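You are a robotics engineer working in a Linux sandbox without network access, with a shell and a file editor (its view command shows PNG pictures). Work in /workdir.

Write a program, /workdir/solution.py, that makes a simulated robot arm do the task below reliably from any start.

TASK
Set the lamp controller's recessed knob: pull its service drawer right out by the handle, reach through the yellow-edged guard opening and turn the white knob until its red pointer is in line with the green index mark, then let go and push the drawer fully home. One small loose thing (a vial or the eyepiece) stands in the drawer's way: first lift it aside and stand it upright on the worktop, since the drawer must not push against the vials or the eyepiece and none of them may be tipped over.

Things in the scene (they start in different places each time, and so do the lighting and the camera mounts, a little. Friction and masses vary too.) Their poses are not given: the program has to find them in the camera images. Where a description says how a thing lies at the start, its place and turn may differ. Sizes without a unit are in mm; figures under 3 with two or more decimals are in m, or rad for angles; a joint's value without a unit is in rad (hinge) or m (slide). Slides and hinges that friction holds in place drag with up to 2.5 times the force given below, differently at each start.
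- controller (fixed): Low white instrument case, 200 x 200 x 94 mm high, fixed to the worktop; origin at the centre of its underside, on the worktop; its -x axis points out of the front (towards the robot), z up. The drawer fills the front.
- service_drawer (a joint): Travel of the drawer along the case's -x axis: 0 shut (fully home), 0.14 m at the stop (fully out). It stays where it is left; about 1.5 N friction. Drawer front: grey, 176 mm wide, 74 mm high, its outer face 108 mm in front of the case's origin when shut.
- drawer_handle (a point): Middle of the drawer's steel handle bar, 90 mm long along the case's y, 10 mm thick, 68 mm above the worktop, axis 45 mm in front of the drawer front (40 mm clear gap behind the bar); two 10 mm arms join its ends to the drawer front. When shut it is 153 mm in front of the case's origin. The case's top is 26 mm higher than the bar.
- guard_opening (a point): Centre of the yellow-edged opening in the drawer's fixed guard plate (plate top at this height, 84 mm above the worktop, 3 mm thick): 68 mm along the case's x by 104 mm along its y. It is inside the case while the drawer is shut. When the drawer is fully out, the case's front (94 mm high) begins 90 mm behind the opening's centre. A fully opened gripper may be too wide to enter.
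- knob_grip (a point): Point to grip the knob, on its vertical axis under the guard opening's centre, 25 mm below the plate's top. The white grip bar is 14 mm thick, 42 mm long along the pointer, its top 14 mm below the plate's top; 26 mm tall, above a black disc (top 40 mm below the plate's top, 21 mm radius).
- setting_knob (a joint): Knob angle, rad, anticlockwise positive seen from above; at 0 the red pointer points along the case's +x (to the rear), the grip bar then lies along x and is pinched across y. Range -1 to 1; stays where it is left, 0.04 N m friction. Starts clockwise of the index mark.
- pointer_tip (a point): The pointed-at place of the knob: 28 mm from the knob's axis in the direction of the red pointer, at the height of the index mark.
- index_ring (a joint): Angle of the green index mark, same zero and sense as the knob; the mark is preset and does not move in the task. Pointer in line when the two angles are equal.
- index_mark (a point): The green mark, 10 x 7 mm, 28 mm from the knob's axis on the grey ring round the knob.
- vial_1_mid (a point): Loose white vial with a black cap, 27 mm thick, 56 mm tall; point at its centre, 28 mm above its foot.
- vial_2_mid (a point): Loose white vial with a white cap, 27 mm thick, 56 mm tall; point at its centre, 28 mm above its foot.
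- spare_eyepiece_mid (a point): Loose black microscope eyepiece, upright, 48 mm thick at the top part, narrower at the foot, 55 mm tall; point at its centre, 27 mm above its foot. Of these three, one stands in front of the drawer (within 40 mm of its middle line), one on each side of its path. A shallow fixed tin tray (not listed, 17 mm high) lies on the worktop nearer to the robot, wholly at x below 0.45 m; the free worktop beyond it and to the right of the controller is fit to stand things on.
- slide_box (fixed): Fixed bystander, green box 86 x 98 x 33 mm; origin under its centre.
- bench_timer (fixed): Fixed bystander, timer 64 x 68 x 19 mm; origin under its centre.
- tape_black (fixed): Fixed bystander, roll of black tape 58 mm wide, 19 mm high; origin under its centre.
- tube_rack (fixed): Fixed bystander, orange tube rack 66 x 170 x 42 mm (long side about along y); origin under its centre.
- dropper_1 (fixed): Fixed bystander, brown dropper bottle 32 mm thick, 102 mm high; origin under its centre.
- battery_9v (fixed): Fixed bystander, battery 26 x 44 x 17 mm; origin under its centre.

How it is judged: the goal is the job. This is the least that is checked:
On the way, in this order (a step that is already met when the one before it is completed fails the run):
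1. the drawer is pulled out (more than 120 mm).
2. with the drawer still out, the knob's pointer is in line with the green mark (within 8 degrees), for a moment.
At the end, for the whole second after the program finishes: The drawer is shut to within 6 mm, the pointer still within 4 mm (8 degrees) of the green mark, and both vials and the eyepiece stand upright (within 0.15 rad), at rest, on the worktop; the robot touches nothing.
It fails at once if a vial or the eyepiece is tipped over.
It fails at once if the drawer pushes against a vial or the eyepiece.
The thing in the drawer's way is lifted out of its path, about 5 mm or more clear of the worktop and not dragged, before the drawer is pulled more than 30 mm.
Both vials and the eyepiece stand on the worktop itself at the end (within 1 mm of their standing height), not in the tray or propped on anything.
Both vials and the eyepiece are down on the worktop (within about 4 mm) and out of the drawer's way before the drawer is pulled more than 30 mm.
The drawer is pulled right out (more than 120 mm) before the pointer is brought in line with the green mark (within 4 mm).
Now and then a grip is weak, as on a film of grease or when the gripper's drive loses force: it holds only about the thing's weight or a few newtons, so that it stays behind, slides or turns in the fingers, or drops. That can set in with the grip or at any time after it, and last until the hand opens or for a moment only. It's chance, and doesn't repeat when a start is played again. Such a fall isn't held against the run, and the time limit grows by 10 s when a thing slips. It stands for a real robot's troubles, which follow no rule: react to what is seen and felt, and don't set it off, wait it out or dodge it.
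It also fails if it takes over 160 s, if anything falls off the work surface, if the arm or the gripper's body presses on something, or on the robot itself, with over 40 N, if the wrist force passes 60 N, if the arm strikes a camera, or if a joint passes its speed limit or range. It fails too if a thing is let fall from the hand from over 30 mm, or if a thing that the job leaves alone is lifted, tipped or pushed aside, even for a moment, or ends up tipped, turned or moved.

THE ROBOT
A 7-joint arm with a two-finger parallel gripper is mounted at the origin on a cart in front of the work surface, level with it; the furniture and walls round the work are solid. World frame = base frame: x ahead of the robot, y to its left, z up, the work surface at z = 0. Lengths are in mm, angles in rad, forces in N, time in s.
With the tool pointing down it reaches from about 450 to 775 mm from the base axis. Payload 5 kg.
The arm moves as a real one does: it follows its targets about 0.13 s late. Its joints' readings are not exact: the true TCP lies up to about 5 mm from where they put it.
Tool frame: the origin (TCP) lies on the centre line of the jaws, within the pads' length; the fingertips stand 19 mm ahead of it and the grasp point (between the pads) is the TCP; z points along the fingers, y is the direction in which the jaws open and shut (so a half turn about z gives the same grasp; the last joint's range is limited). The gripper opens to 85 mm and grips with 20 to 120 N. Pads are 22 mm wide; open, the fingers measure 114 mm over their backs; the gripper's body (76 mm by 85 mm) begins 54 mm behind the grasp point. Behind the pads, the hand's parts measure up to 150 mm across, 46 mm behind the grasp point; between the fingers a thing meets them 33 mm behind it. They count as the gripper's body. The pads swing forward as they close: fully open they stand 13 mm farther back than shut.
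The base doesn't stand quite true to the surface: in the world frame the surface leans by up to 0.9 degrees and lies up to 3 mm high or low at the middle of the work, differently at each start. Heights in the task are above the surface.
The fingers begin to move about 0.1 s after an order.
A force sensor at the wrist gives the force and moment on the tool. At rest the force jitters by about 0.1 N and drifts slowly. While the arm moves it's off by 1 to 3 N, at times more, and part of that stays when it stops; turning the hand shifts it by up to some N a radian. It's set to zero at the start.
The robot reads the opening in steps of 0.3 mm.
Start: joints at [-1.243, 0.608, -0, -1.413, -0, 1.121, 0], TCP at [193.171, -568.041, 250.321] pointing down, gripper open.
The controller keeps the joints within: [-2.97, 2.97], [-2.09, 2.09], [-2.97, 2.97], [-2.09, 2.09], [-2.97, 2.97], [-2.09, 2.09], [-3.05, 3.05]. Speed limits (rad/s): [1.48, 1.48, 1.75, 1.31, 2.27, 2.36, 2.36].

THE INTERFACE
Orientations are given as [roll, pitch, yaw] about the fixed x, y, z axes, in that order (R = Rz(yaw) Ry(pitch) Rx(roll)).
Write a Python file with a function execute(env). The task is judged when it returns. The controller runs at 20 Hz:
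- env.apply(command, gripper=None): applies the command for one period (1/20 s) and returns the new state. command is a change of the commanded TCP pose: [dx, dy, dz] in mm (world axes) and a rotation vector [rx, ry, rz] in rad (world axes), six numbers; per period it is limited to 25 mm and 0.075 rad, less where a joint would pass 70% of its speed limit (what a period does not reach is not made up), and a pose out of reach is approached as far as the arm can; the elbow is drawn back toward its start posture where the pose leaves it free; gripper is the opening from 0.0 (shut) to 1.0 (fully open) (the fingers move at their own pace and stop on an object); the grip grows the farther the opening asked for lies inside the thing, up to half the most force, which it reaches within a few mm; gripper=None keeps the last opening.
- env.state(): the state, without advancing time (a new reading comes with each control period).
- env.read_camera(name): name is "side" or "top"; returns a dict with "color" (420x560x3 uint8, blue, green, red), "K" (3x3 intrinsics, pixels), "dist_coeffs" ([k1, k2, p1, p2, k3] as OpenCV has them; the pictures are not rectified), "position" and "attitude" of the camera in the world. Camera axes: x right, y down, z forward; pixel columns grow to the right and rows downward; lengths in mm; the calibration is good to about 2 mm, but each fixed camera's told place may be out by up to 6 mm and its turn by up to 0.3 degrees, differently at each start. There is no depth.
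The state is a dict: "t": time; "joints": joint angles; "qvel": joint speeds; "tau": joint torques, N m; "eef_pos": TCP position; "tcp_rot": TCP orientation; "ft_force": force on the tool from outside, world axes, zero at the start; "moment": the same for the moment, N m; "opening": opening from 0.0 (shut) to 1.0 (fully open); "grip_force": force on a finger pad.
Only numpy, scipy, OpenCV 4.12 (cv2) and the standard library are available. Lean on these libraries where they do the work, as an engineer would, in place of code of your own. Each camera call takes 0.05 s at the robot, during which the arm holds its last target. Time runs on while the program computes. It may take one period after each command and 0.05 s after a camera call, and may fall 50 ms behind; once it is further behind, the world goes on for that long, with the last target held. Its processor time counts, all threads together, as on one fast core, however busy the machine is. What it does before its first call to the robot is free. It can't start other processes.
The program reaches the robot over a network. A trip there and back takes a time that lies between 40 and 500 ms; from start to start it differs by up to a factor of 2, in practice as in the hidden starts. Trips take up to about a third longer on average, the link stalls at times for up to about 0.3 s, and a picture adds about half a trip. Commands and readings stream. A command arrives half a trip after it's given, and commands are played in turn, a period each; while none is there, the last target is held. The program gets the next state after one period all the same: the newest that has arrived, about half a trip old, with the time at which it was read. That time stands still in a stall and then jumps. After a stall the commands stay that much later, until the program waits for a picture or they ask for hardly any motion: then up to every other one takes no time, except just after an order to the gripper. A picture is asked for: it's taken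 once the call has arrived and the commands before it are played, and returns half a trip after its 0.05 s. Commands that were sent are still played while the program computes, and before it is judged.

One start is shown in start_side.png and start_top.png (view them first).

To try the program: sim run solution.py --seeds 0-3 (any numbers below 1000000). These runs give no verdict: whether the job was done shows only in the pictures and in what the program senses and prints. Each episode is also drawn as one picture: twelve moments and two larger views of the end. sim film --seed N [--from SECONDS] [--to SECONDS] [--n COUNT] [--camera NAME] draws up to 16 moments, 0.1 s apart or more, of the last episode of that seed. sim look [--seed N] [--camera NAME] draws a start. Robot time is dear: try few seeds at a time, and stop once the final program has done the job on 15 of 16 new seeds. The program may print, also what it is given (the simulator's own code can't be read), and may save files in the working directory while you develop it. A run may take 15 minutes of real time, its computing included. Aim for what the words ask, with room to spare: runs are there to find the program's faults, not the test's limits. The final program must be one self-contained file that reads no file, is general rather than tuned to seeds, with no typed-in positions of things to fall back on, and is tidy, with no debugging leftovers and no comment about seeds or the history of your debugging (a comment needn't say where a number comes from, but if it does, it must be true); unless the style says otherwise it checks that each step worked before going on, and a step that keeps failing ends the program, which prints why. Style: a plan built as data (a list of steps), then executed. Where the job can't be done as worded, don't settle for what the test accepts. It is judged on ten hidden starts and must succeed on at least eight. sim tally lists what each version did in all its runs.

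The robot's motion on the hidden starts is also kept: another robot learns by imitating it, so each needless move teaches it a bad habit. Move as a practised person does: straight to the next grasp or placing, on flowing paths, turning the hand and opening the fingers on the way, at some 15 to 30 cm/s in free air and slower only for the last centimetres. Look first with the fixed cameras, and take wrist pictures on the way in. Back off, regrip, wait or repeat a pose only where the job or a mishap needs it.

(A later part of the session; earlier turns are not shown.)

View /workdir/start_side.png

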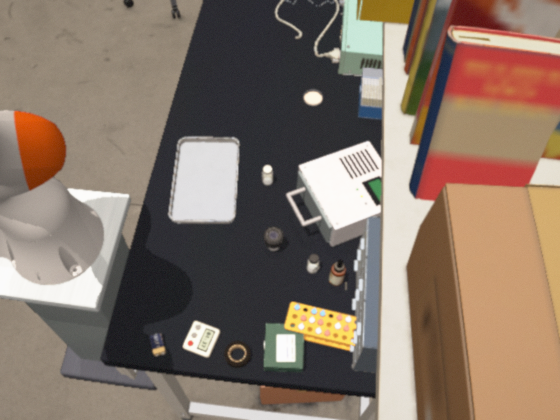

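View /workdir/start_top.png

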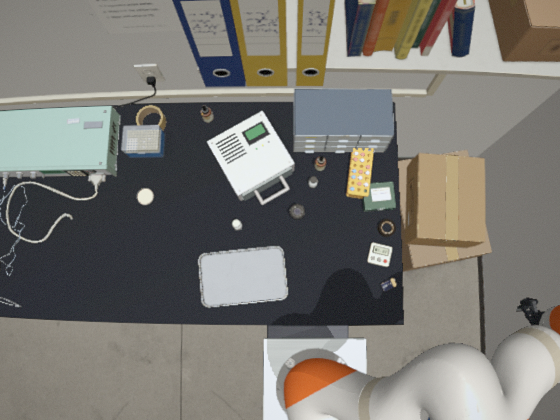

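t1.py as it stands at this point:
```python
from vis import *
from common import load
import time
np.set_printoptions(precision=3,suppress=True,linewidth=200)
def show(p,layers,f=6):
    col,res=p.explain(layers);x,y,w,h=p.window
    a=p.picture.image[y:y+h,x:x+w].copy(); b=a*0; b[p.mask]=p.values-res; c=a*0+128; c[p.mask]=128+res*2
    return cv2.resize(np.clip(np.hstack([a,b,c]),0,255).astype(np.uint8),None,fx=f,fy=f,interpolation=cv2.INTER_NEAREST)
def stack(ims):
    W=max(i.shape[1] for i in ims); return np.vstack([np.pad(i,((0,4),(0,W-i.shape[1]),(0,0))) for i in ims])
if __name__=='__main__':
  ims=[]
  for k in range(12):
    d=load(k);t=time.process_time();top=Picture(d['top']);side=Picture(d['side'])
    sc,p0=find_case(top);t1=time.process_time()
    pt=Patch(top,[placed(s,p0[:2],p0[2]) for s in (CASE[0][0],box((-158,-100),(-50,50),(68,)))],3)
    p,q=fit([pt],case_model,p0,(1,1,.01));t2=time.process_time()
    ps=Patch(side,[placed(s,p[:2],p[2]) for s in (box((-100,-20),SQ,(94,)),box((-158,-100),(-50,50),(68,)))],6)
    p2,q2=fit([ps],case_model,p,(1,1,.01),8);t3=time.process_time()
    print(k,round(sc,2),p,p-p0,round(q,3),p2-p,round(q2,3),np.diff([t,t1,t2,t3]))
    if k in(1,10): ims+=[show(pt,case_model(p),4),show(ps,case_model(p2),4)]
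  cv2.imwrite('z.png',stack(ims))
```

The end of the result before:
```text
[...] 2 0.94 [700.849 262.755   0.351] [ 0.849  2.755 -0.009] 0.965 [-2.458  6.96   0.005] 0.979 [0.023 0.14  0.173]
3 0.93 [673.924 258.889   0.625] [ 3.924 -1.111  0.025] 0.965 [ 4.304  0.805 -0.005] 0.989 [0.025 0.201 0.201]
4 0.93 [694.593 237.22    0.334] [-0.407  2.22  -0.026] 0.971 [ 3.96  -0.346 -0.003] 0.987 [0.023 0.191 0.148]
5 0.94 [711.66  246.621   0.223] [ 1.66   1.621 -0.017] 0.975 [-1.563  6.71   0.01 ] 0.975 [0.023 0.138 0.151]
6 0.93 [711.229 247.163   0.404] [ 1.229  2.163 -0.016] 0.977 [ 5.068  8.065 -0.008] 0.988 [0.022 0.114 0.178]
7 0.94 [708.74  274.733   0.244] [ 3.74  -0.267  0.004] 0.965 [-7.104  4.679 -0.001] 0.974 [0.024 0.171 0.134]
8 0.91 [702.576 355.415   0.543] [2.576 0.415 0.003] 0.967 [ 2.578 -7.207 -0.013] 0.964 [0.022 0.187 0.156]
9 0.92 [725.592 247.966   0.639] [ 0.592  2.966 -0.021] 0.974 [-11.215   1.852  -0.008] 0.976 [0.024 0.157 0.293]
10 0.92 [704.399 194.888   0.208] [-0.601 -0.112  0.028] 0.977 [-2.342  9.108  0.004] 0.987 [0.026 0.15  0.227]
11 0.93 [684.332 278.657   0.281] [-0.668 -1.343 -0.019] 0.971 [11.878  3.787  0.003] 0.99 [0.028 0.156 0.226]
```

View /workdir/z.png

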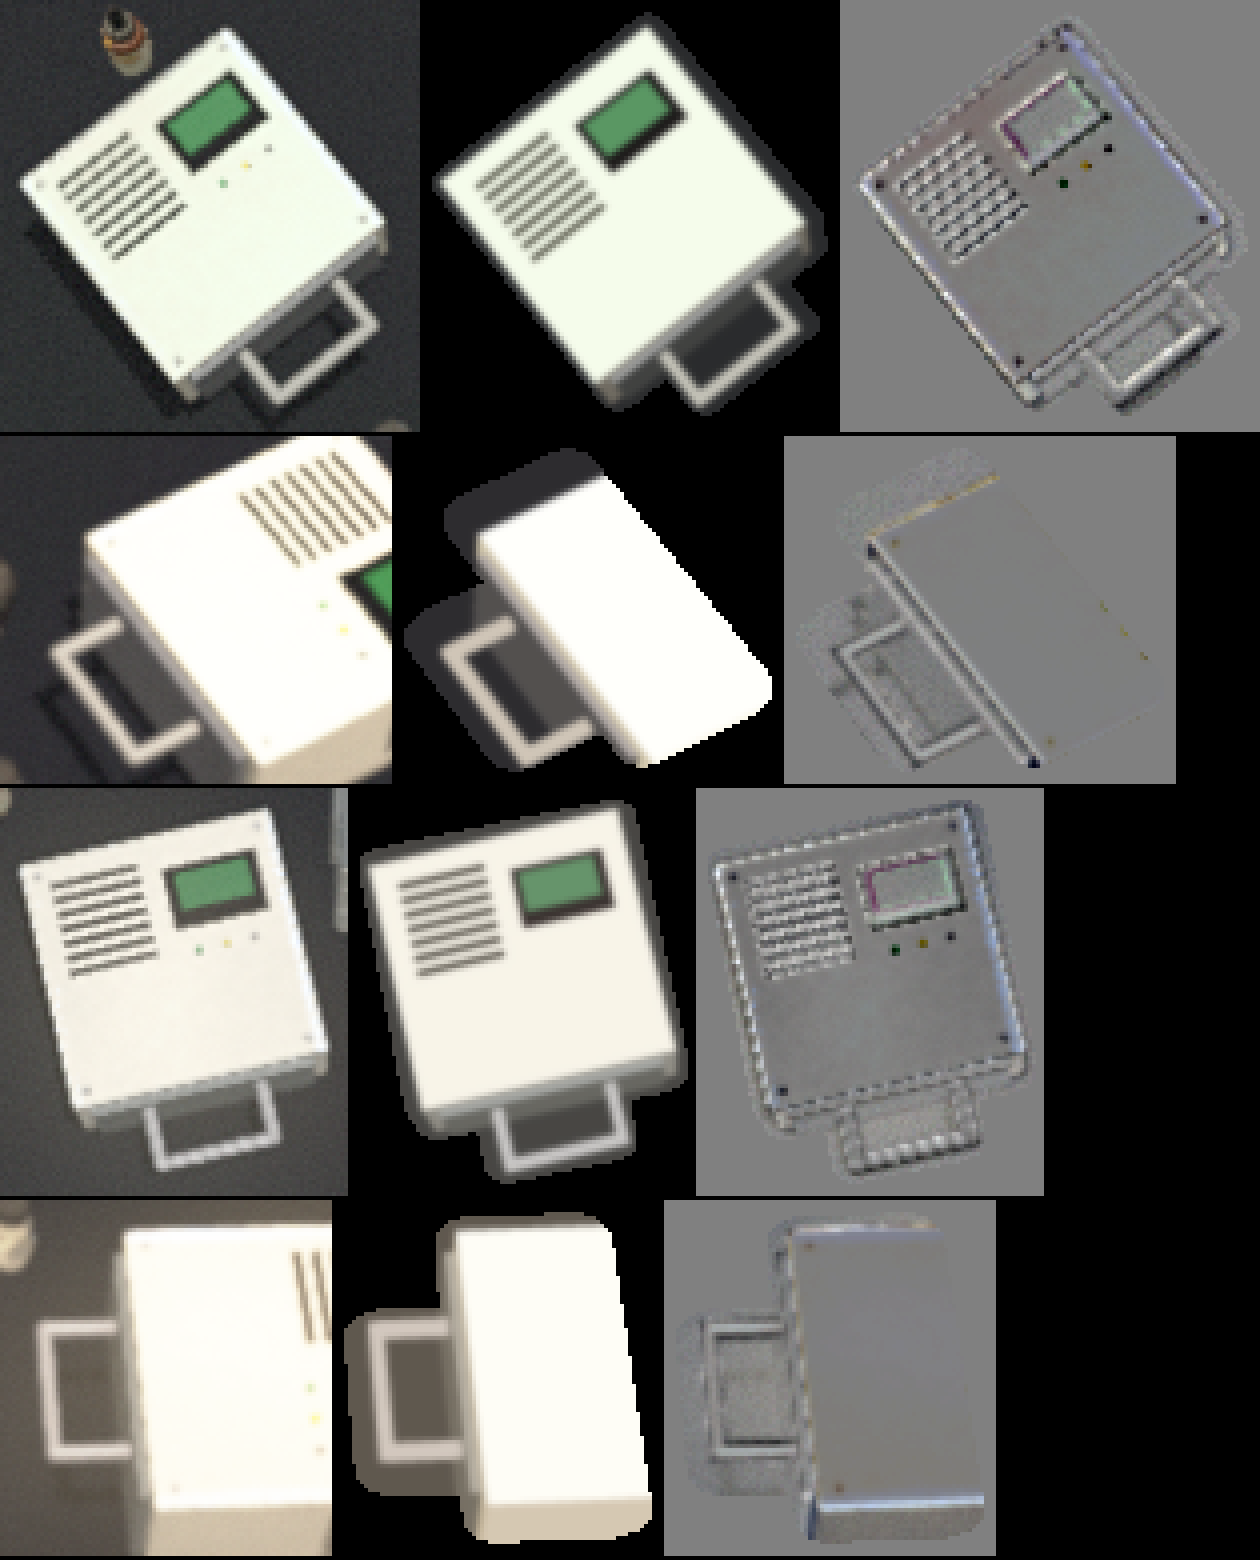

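```bash
cd /workdir; cat > t2.py <<'E'
from t1 import *
import pickle
D=[load(k) for k in range(12)]
def two(d):
    top=Picture(d['top']);side=Picture(d['side'])
    sc,p=find_case(top)
    pt=Patch(top,[placed(s,p[:2],p[2]) for s in (CASE[0][0],box((-158,-100),(-50,50),(68,)))],3)
    p,q=fit([pt],case_model,p,(1,1,.01));p2=p
    for m in(8,3):
        ps=Patch(side,[placed(s,p2[:2],p2[2]) for s in (box((-100,20),SQ,(94,)),box((-158,-100),(-50,50),(68,)))],m)
        p2,q2=fit([ps],case_model,p2,(1,1,.01),10)
    return pt,p,ps,p2
R=[two(d) for d in D]
for b in(.4,.5,.6,.7,.8):
    Picture.BLUR=b;print(b,np.mean([r[0].explain(case_model(r[1]))[1].std() for r in R]),np.mean([r[2].explain(case_model(r[3]))[1].std() for r in R]))
Picture.BLUR=.6
def m(v):
    x,y,a,bar,w,ay,fz,ft,e=v;front=-108;z=(68-w*.5,68+w*.5);S=(-100-e,100+e)
    L=[[box(S, S, (0, CASE_TOP))], [box(S, S[:1], (0, CASE_TOP))],[box((front, front + ft), (-88, 88), (fz-74, fz))],[box((front, front + ft), (-88, 88), (fz,))],[box(S, S, (CASE_TOP,))]]+CASE[3:]+[[box((bar - w, bar + w), (-ay-w, ay+w), z)] + [box((bar, front), (y - w, y + w), z) for y in (-ay, ay)]]
    return posed(L,(x,y),a)
for i in(0,2):
    o=[]
    for r in R[:8]:
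        v,q=fit([r[i]],m,[*r[i+1],-153,4.5,45,88,6,0],[1,1,.01,1,.5,1,1,1,.5],10);v[:3]-=r[i+1];o.append(v)
    print(np.mean(o,0),np.std(o,0))
print([(r[3]-r[1])[2].round(4) for r in R])
pickle.dump([(r[1],r[3]) for r in R],open('data/cases.pkl','wb'))
# things
P={0:[(505,215),(520,345),(605,50)],10:[(548,25),(505,310),(495,125)],2:[(557,65),(483,340),(490,208)],5:[(485,185),(497,352),(545,75)],1:[(627,55),(533,146),(505,297)],9:[(490,250),(528,146),(612,-3)]}
def vial(v):
    x,y,r,h,rc,H=v
    return posed([[turned((r,0),(r,h))],[turned((r,h))],[turned((rc,h+2),(rc,H))],[turned((rc,H))]],(x,y))
def eye(v):
    x,y,rf,r2,h1,R,h2,rt,rl=v
    return posed([[turned((rf,0),(rf,h1))],[turned((r2,h1),(R,h2),(R,h2+8))],[turned((R,h2+8),(rt,55))],[turned((rl,55))]],(x,y))
ims=[]
for j,(mod,v0) in enumerate([(vial,[13.5,42,11,56]),(vial,[13.5,42,11,56]),(eye,[15,19,18,24,35,20,10])]):
    o=[];row=[]
    for k in P:
        p,p2=R[k][1],R[k][3];top=Picture(D[k]['top']);side=Picture(D[k]['side'],(p-p2)[:2])
        v=np.r_[P[k][j],v0]
        for it in range(2):
            pa=[Patch(c,[placed(turned((14,0),(24 if j==2 else 14,40),(22 if j==2 else 14,56)),v[:2])],3) for c in(top,side)]
            v[:2],q=fit(pa,lambda u:mod([*u,*v0]),v[:2],[1,1],10)
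        v,q=fit(pa,mod,v,np.ones(len(v)),15);o.append(v[2:]);print(j,k,v,q)
        if k in(0,10,2):row+=[stack([show(a,mod(v),6) for a in pa])]
    print(np.median(o,0)); H=max(r.shape[0] for r in row);ims.append(np.hstack([np.pad(r,((0,H-r.shape[0]),(0,5),(0,0))) for r in row]))
cv2.imwrite('z.png',stack(ims))
E
export OMP_NUM_THREADS=1 OPENBLAS_NUM_THREADS=1; python3 t2.py
cat > t3.py <<'E'
from t1 import *
import pickle
_,p=pickle.load(open('data/ex2.pkl','rb'));_,pa=pickle.load(open('data/ex2a.pkl','rb'));_,p1=pickle.load(open('data/ex1.pkl','rb'))
pt,ps=pickle.load(open('data/cases.pkl','rb'))[0]
ims=[]
for n,c in(('top',pt),('side',ps)):
    P=Picture(p['away'][n]);k=c[:2]-188.5*heading(c[2])
    ims.append(np.hstack([P.plan(k,z,(300,300),.25,c[2])[::-1] for z in(84,70,44)]))
im=np.vstack(ims).astype(np.uint8).copy()
for i in range(3):
  for j in range(2):
    for a in range(-60,61,10):
      for b in range(-60,61,10): cv2.circle(im,(601*i+300+4*a,601*j+300+4*b),1+(a==0 or b==0),(255,0,0),-1)
cv2.imwrite('z2.png',im)
def rim(P,tcp,h):
    ang=np.arctan2(*(P.position[:2]-tcp[:2])[::-1])+np.linspace(-.75,.75,21);N=heading(ang).T
    plan=P.plan(tcp[:2],tcp[2]+h,(100,100),1.).mean(2);r=np.arange(20,80,.25)
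    pr=np.array([map_coordinates(plan,(100+n[1]*r,100+n[0]*r),order=1) for n in N])
    g=cv2.GaussianBlur(np.gradient(pr,axis=1),(0,0),6,sigmaY=.01);E=N*r[g.argmin(1)][:,None]
    f=least_squares(lambda v:np.linalg.norm(E-v[:2],axis=1)-v[2],[0,0,45],loss='soft_l1',f_scale=.5)
    f2=least_squares(lambda v:np.linalg.norm(E-v[:2],axis=1)-48,[0,0],loss='soft_l1',f_scale=.5)
    return f.x,f2.x,f.fun.std()
for h in(160,175):
  for q in [pa[t] for t in 'abcd']+[p['hh'],p['hk'],p1['hover'],p1['down']]:
    print(h,q['cmd'],*rim(Picture(q['side']),q['cmd'][:3],h))
E
python3 t3.py
```

View /workdir/z.png

View /workdir/z2.png

```text
0.4 13.819249668144138 13.886438655731611
0.5 12.409679167970957 12.592219069357235
0.6 12.072052719802862 11.712560855648382
0.7 12.63446984802259 11.298212408618651
0.8 13.666305931764015 11.190920078780339
[  -0.275   -0.093   -0.001 -151.827    4.632   45.099   91.235    5.147    0.815] [0.087 0.089 0.001 0.687 0.134 0.127 3.329 0.679 0.477]
[  -0.154   -0.922   -0.004 -151.631    4.442   45.251   88.522    6.585    1.386] [0.271 0.309 0.002 0.789 0.189 0.295 1.988 0.43  0.645]
[np.float64(0.0008), np.float64(-0.0068), np.float64(0.0053), np.float64(-0.0047), np.float64(-0.0034), np.float64(0.0063), np.float64(-0.0102), np.float64(-0.0013), np.float64(-0.0083), np.float64(-0.0023), np.float64(-0.002), np.float64(0.0016)]
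0 0 [509.129 218.221  13.083  43.923  11.746  53.126] 0.984473708803401
0 10 [549.054  23.324  12.776  48.514  10.9    52.418] 0.981586268090667
0 2 [561.962  63.402  13.021  42.169  11.181  51.324] 0.9720060812458515
0 5 [486.599 185.725  12.594  44.498  12.44   50.476] 0.9776506039844071
0 1 [627.891  54.475  12.295  42.888  12.058  55.974] 0.9725252555511402
0 9 [494.643 252.466  12.71   41.658  11.974  54.96 ] 0.978607453184714
[12.743 43.406 11.86  52.772]
1 0 [524.608 348.587  13.056  43.518  12.577  51.581] 0.9574297335228865
1 10 [509.757 312.279  12.635  45.033  11.687  54.595] 0.9458326116402473
1 2 [488.003 341.591  12.639  42.557  11.743  53.409] 0.9534423166113416
1 5 [498.129 356.992  12.373  44.297  11.784  55.363] 0.9587951744981218
1 1 [537.776 147.914  11.935  47.998  11.017  55.486] 0.9659146717710266
1 9 [534.84  148.337  12.326  46.334  10.722  56.215] 0.9668721023719556
[12.504 44.665 11.715 54.979]
2 0 [605.999  49.31   15.898  24.796  26.77   22.631  40.645  20.239  18.411] 0.8941195062281535
2 10 [495.938 120.835  14.702  27.845  34.391  23.35   40.372  22.85   18.731] 0.9166084770836888
2 2 [491.393 204.704  16.087  26.657  26.946  21.355  42.236  10.864  11.441] 0.8808113890057676
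2 5 [546.549  74.12   15.881  24.589  22.359  22.541  36.26   16.975  17.481] 0.9023665091869397
2 1 [507.337 295.593  13.875  27.803  35.724  24.384  43.552  23.814  19.309] 0.917773446948198
2 9 [614.871  -1.567  14.337  26.023  33.975  25.098  42.987  21.091  19.015] 0.9057088288932477
[15.291 26.34  30.461 22.99  41.44  20.665 18.571]
160 [490.  110.  110.    0.2] [-2.773  0.286 43.537] [-3.743  5.008] 0.1894266040400679
160 [530.   130.   110.     0.65] [-3.177  2.634 46.138] [-3.34   4.642] 2.684120553085971
160 [530.   260.   110.     0.55] [-2.506  2.039 45.494] [-2.859  4.722] 0.3133001324285976
160 [450.  250.  110.    0.3] [-1.55   2.714 44.71 ] [-2.303  6.171] 0.253493137185564
160 [570.652 200.39  120.     -1.301] [ 24361.814 308381.915 309384.802] [-2.079  4.639] 8.534429016618988
160 [534.992 190.521 125.      0.27 ] [-2.636  1.516 44.782] [-3.158  4.959] 0.2310163139917594
160 [503.   213.   100.     0.27] [-2.76   1.975 45.22 ] [-3.312  4.941] 0.28485111859082746
160 [503.   213.    34.     0.27] [-2.974  0.442 43.499] [-3.858  5.26 ] 0.30679040679662134
175 [490.  110.  110.    0.2] [ -0.652 -13.054  41.392] [-2.194 -5.88 ] 0.41604279620255813
175 [530.   130.   110.     0.65] [ 5.863 44.752 98.618] [-1.626 -6.816] 2.9377984402409982
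175 [530.   260.   110.     0.55] [ -1.427 -11.871  45.064] [-1.81  -8.601] 0.2884525713844704
175 [450.  250.  110.    0.3] [  0.687 -12.529  42.949] [-0.06  -6.954] 0.35761292768888475
175 [570.652 200.39  120.     -1.301] [-1.229 -9.887 46.129] [-0.945 -7.876] 7.410664825822942
175 [534.992 190.521 125.      0.27 ] [ -1.628 -12.144  43.763] [-2.155 -7.422] 0.2724898067459072
175 [503.   213.   100.     0.27] [ -1.128 -13.028  42.952] [-1.841 -7.426] 0.33638692413832544
175 [503.   213.    34.     0.27] [ -1.662 -12.003  42.822] [-2.582 -6.225] 0.2844170362623274
```

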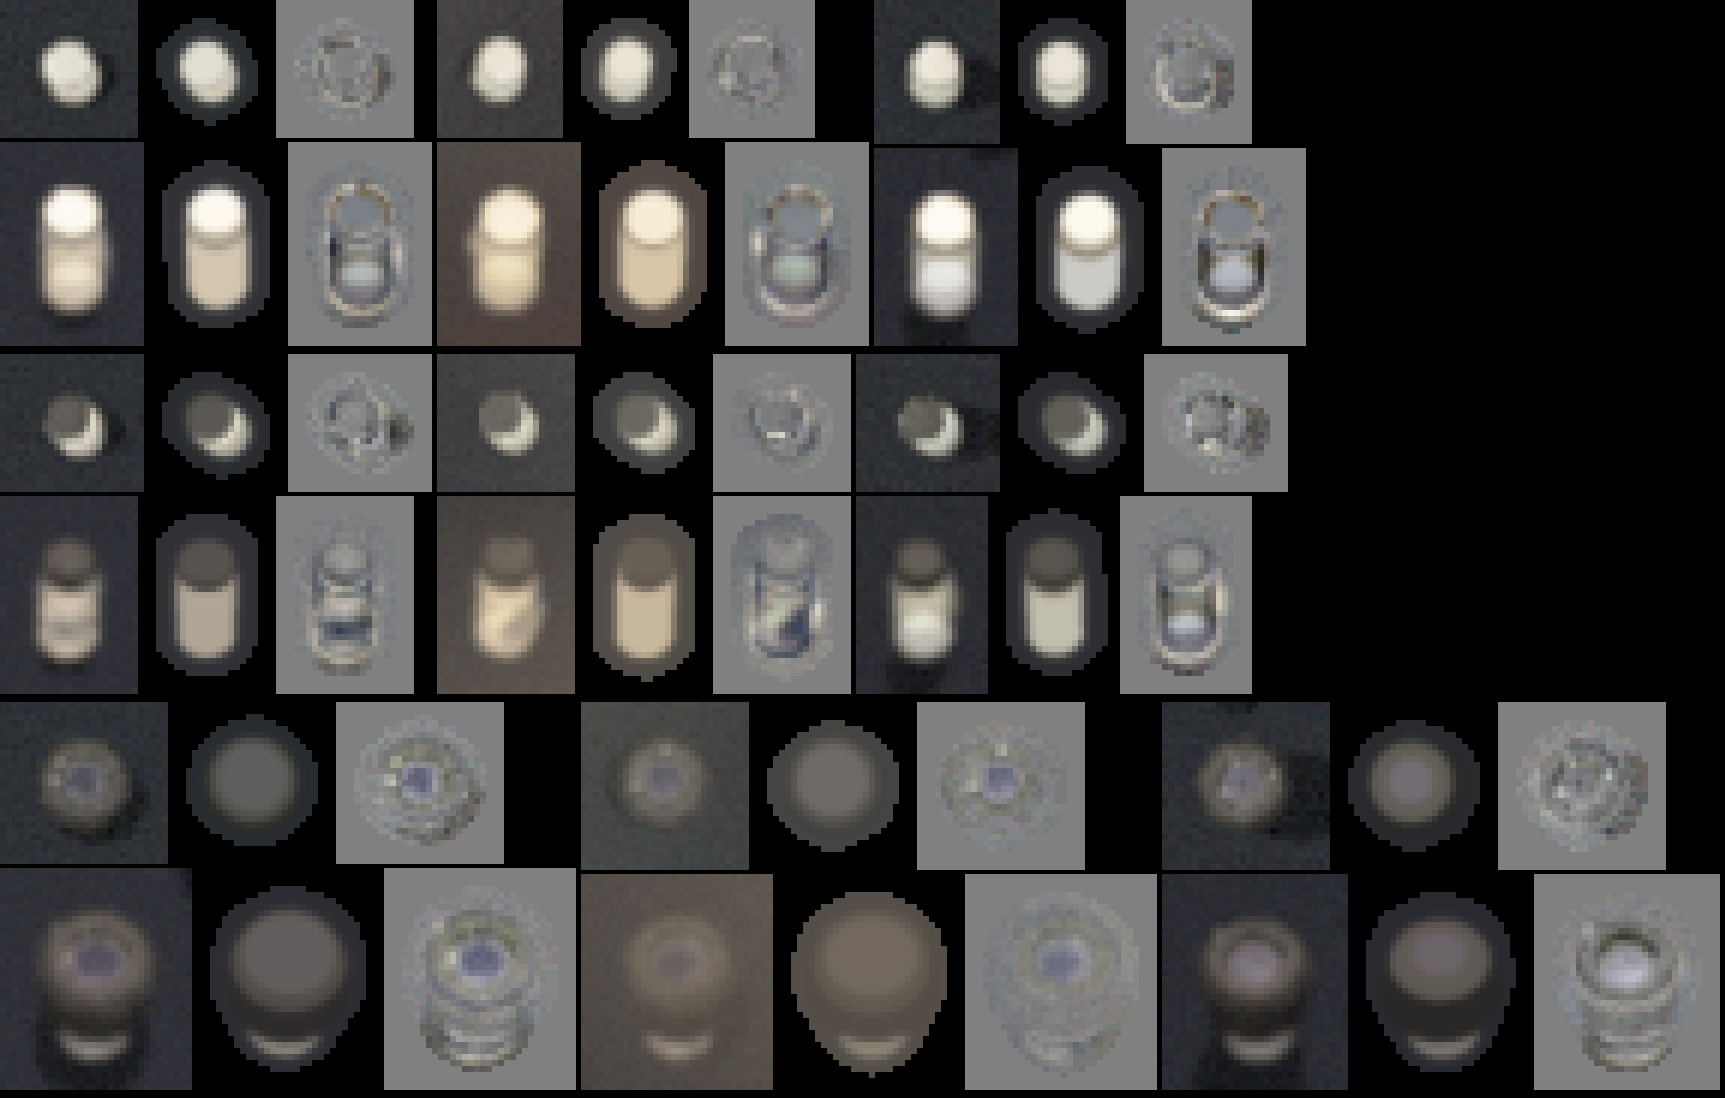

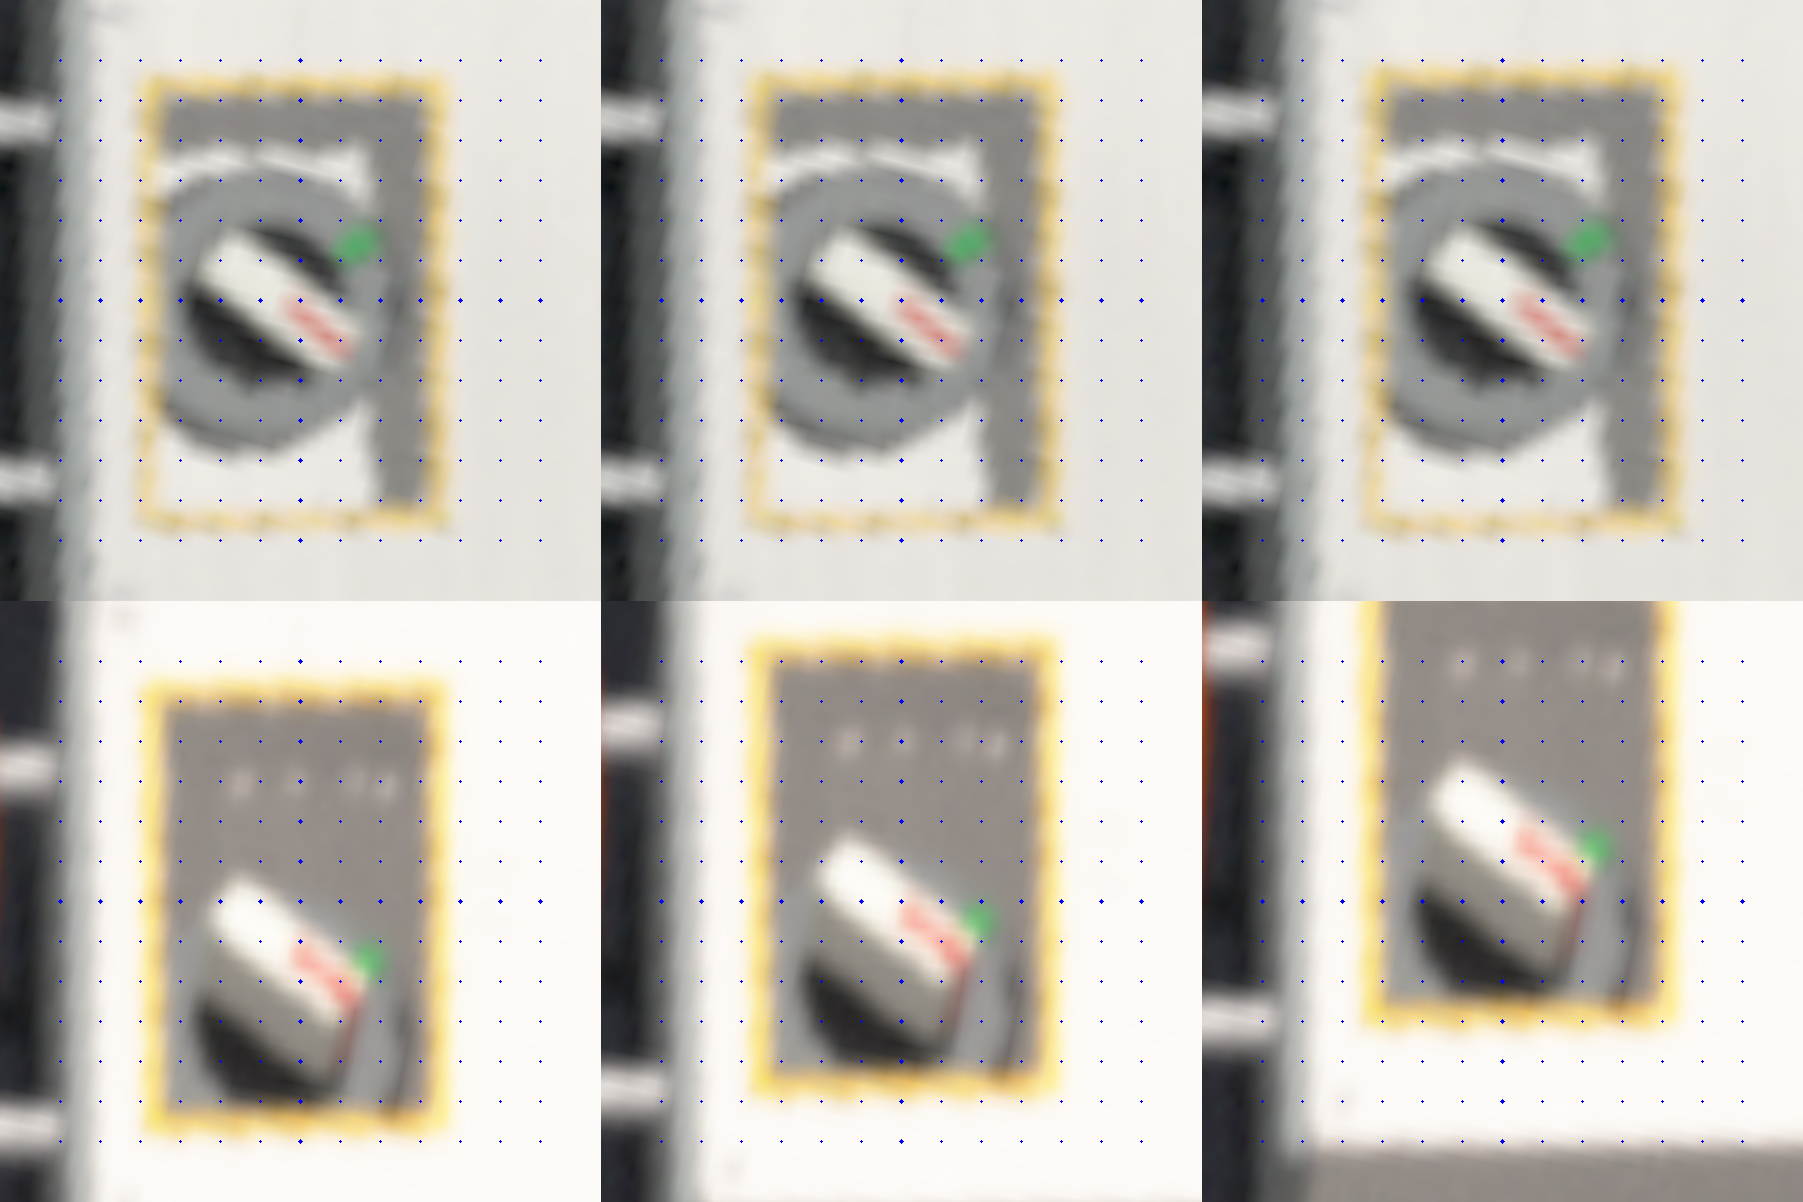

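```bash
cd /workdir; cat > t4.py <<'E'
from t1 import *
import pickle
Picture.BLUR=.6
_,p=pickle.load(open('data/ex2.pkl','rb'))
pt,ps=pickle.load(open('data/cases.pkl','rb'))[0]
yaw=pt[2]
def frame(a,b,z):
    return [box((s*a[0],s*b[0]),(-b[1],b[1]),(z,)) for s in(-1,1)]+[box((-b[0],b[0]),(s*a[1],s*b[1]),(z,)) for s in(-1,1)]
def model(v):
    x,y,k,m,zr,rr,yw,sw,s0,yi=v
    bar=posed([[box((-21,21),(-7,7),(44,70))],[box((21,),(-7,7),(44,70))],[box((-21,21),(-7,7),(70,))],[box((s0,21),(-sw,sw),(70,)),box((21,),(-sw,sw),(50,70))]],(0,0),k)
    L=[[turned((rr,zr))],[placed(box((23,33),(-3.5,3.5),(zr,)),(0,0),m)],[turned((21,zr),(21,44))]]+bar+[frame((34,52),(60,80),84),frame((34-yi,52-yi),(34+yw,52+yw),84)]
    return posed(L,(x,y),yaw)
CH=np.array([[.12,.12,.12],[-.5,1,-.5],[-.87,0,.87]])
ims=[];V={}
v0=[-.65,.55,38,35,4,1.5,0,0]
for t,n,c in(('away','top',pt),('away','side',ps),('out2','side',ps)):
    P=Picture(p[t][n]);k=c[:2]-189.5*heading(yaw)
    pa=Patch(P,[placed(box((-38,38),(-56,56),(84,)),k,yaw)],2,CH)
    v,q=fit([pa],lambda u:model([*u,*v0[2:]]),[*k,*v0[:2]],[1,1,.04,.04],15);print(v,q,placed([[*(v[:2]-c[:2]),0]],(0,0),-yaw))
    V[t,n]=v
    v,q=fit([pa],model,[*v,*v0[2:]],[1,1,.04,.04,1,1,.5,.5,1,.5],25);print('  ',v,q)
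    ims.append(show(Patch(P,[placed(box((-38,38),(-56,56),(84,)),k,yaw)],2),model(v),9))
cv2.imwrite('z.png',stack(ims))
a,b=V['away','top'],V['away','side']
pas=[Patch(P,[placed(box((-38,38),(-56,56),(84,)),a[:2],yaw)],2,CH) for P in(Picture(p['away']['top']),Picture(p['away']['side'],(a-b)[:2]))]
print(fit(pas,model,[*a,*v0[2:]],[1,1,.04,.04,1,1,.5,.5,1,.5],25))
def vial(v):
    r,h,rc,H=12.7,44,11.7,55
    return posed([[turned((r,0),(r,h))],[turned((r,h))],[turned((rc,h+2),(rc,H))],[turned((rc,H))]],v)
P=Picture(p['hh']['side']);print(fit([Patch(P,vial((470,-30))[0]+vial((470,-30))[2],4)],vial,(470,-30),(1,1),10))
E
export OMP_NUM_THREADS=1 OPENBLAS_NUM_THREADS=1; python3 t4.py
```

View /workdir/z.png

```text
[537.502 190.867  -0.653   0.558] 0.8648090557680745 [[-190.17    -0.389    0.   ]]
   [537.464 190.786  -0.65    0.575  43.497  36.894   3.649   1.38    0.982  -0.769] 0.8743909047138466
[529.01  196.253  -0.655   0.631] 0.9543329592538498 [[-189.591   -1.569    0.   ]]
   [528.98  196.146  -0.651   0.599  41.035  34.579   3.881   2.799   1.694   0.521] 0.9641106099676928
[528.933 196.218  -0.654   0.628] 0.8134867042009046 [[-189.675   -1.583    0.   ]]
   [528.934 196.144  -0.647   0.594  40.895  34.112   3.966   2.349   1.925   0.468] 0.8213489102359048
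(array([537.478, 190.821,  -0.66 ,   0.576,  39.752,  36.439,   3.895,   1.962,   1.507,   0.173]), np.float64(0.9256700680306342))
(array([468.009, -27.524]), np.float64(0.9736915103887189))
```

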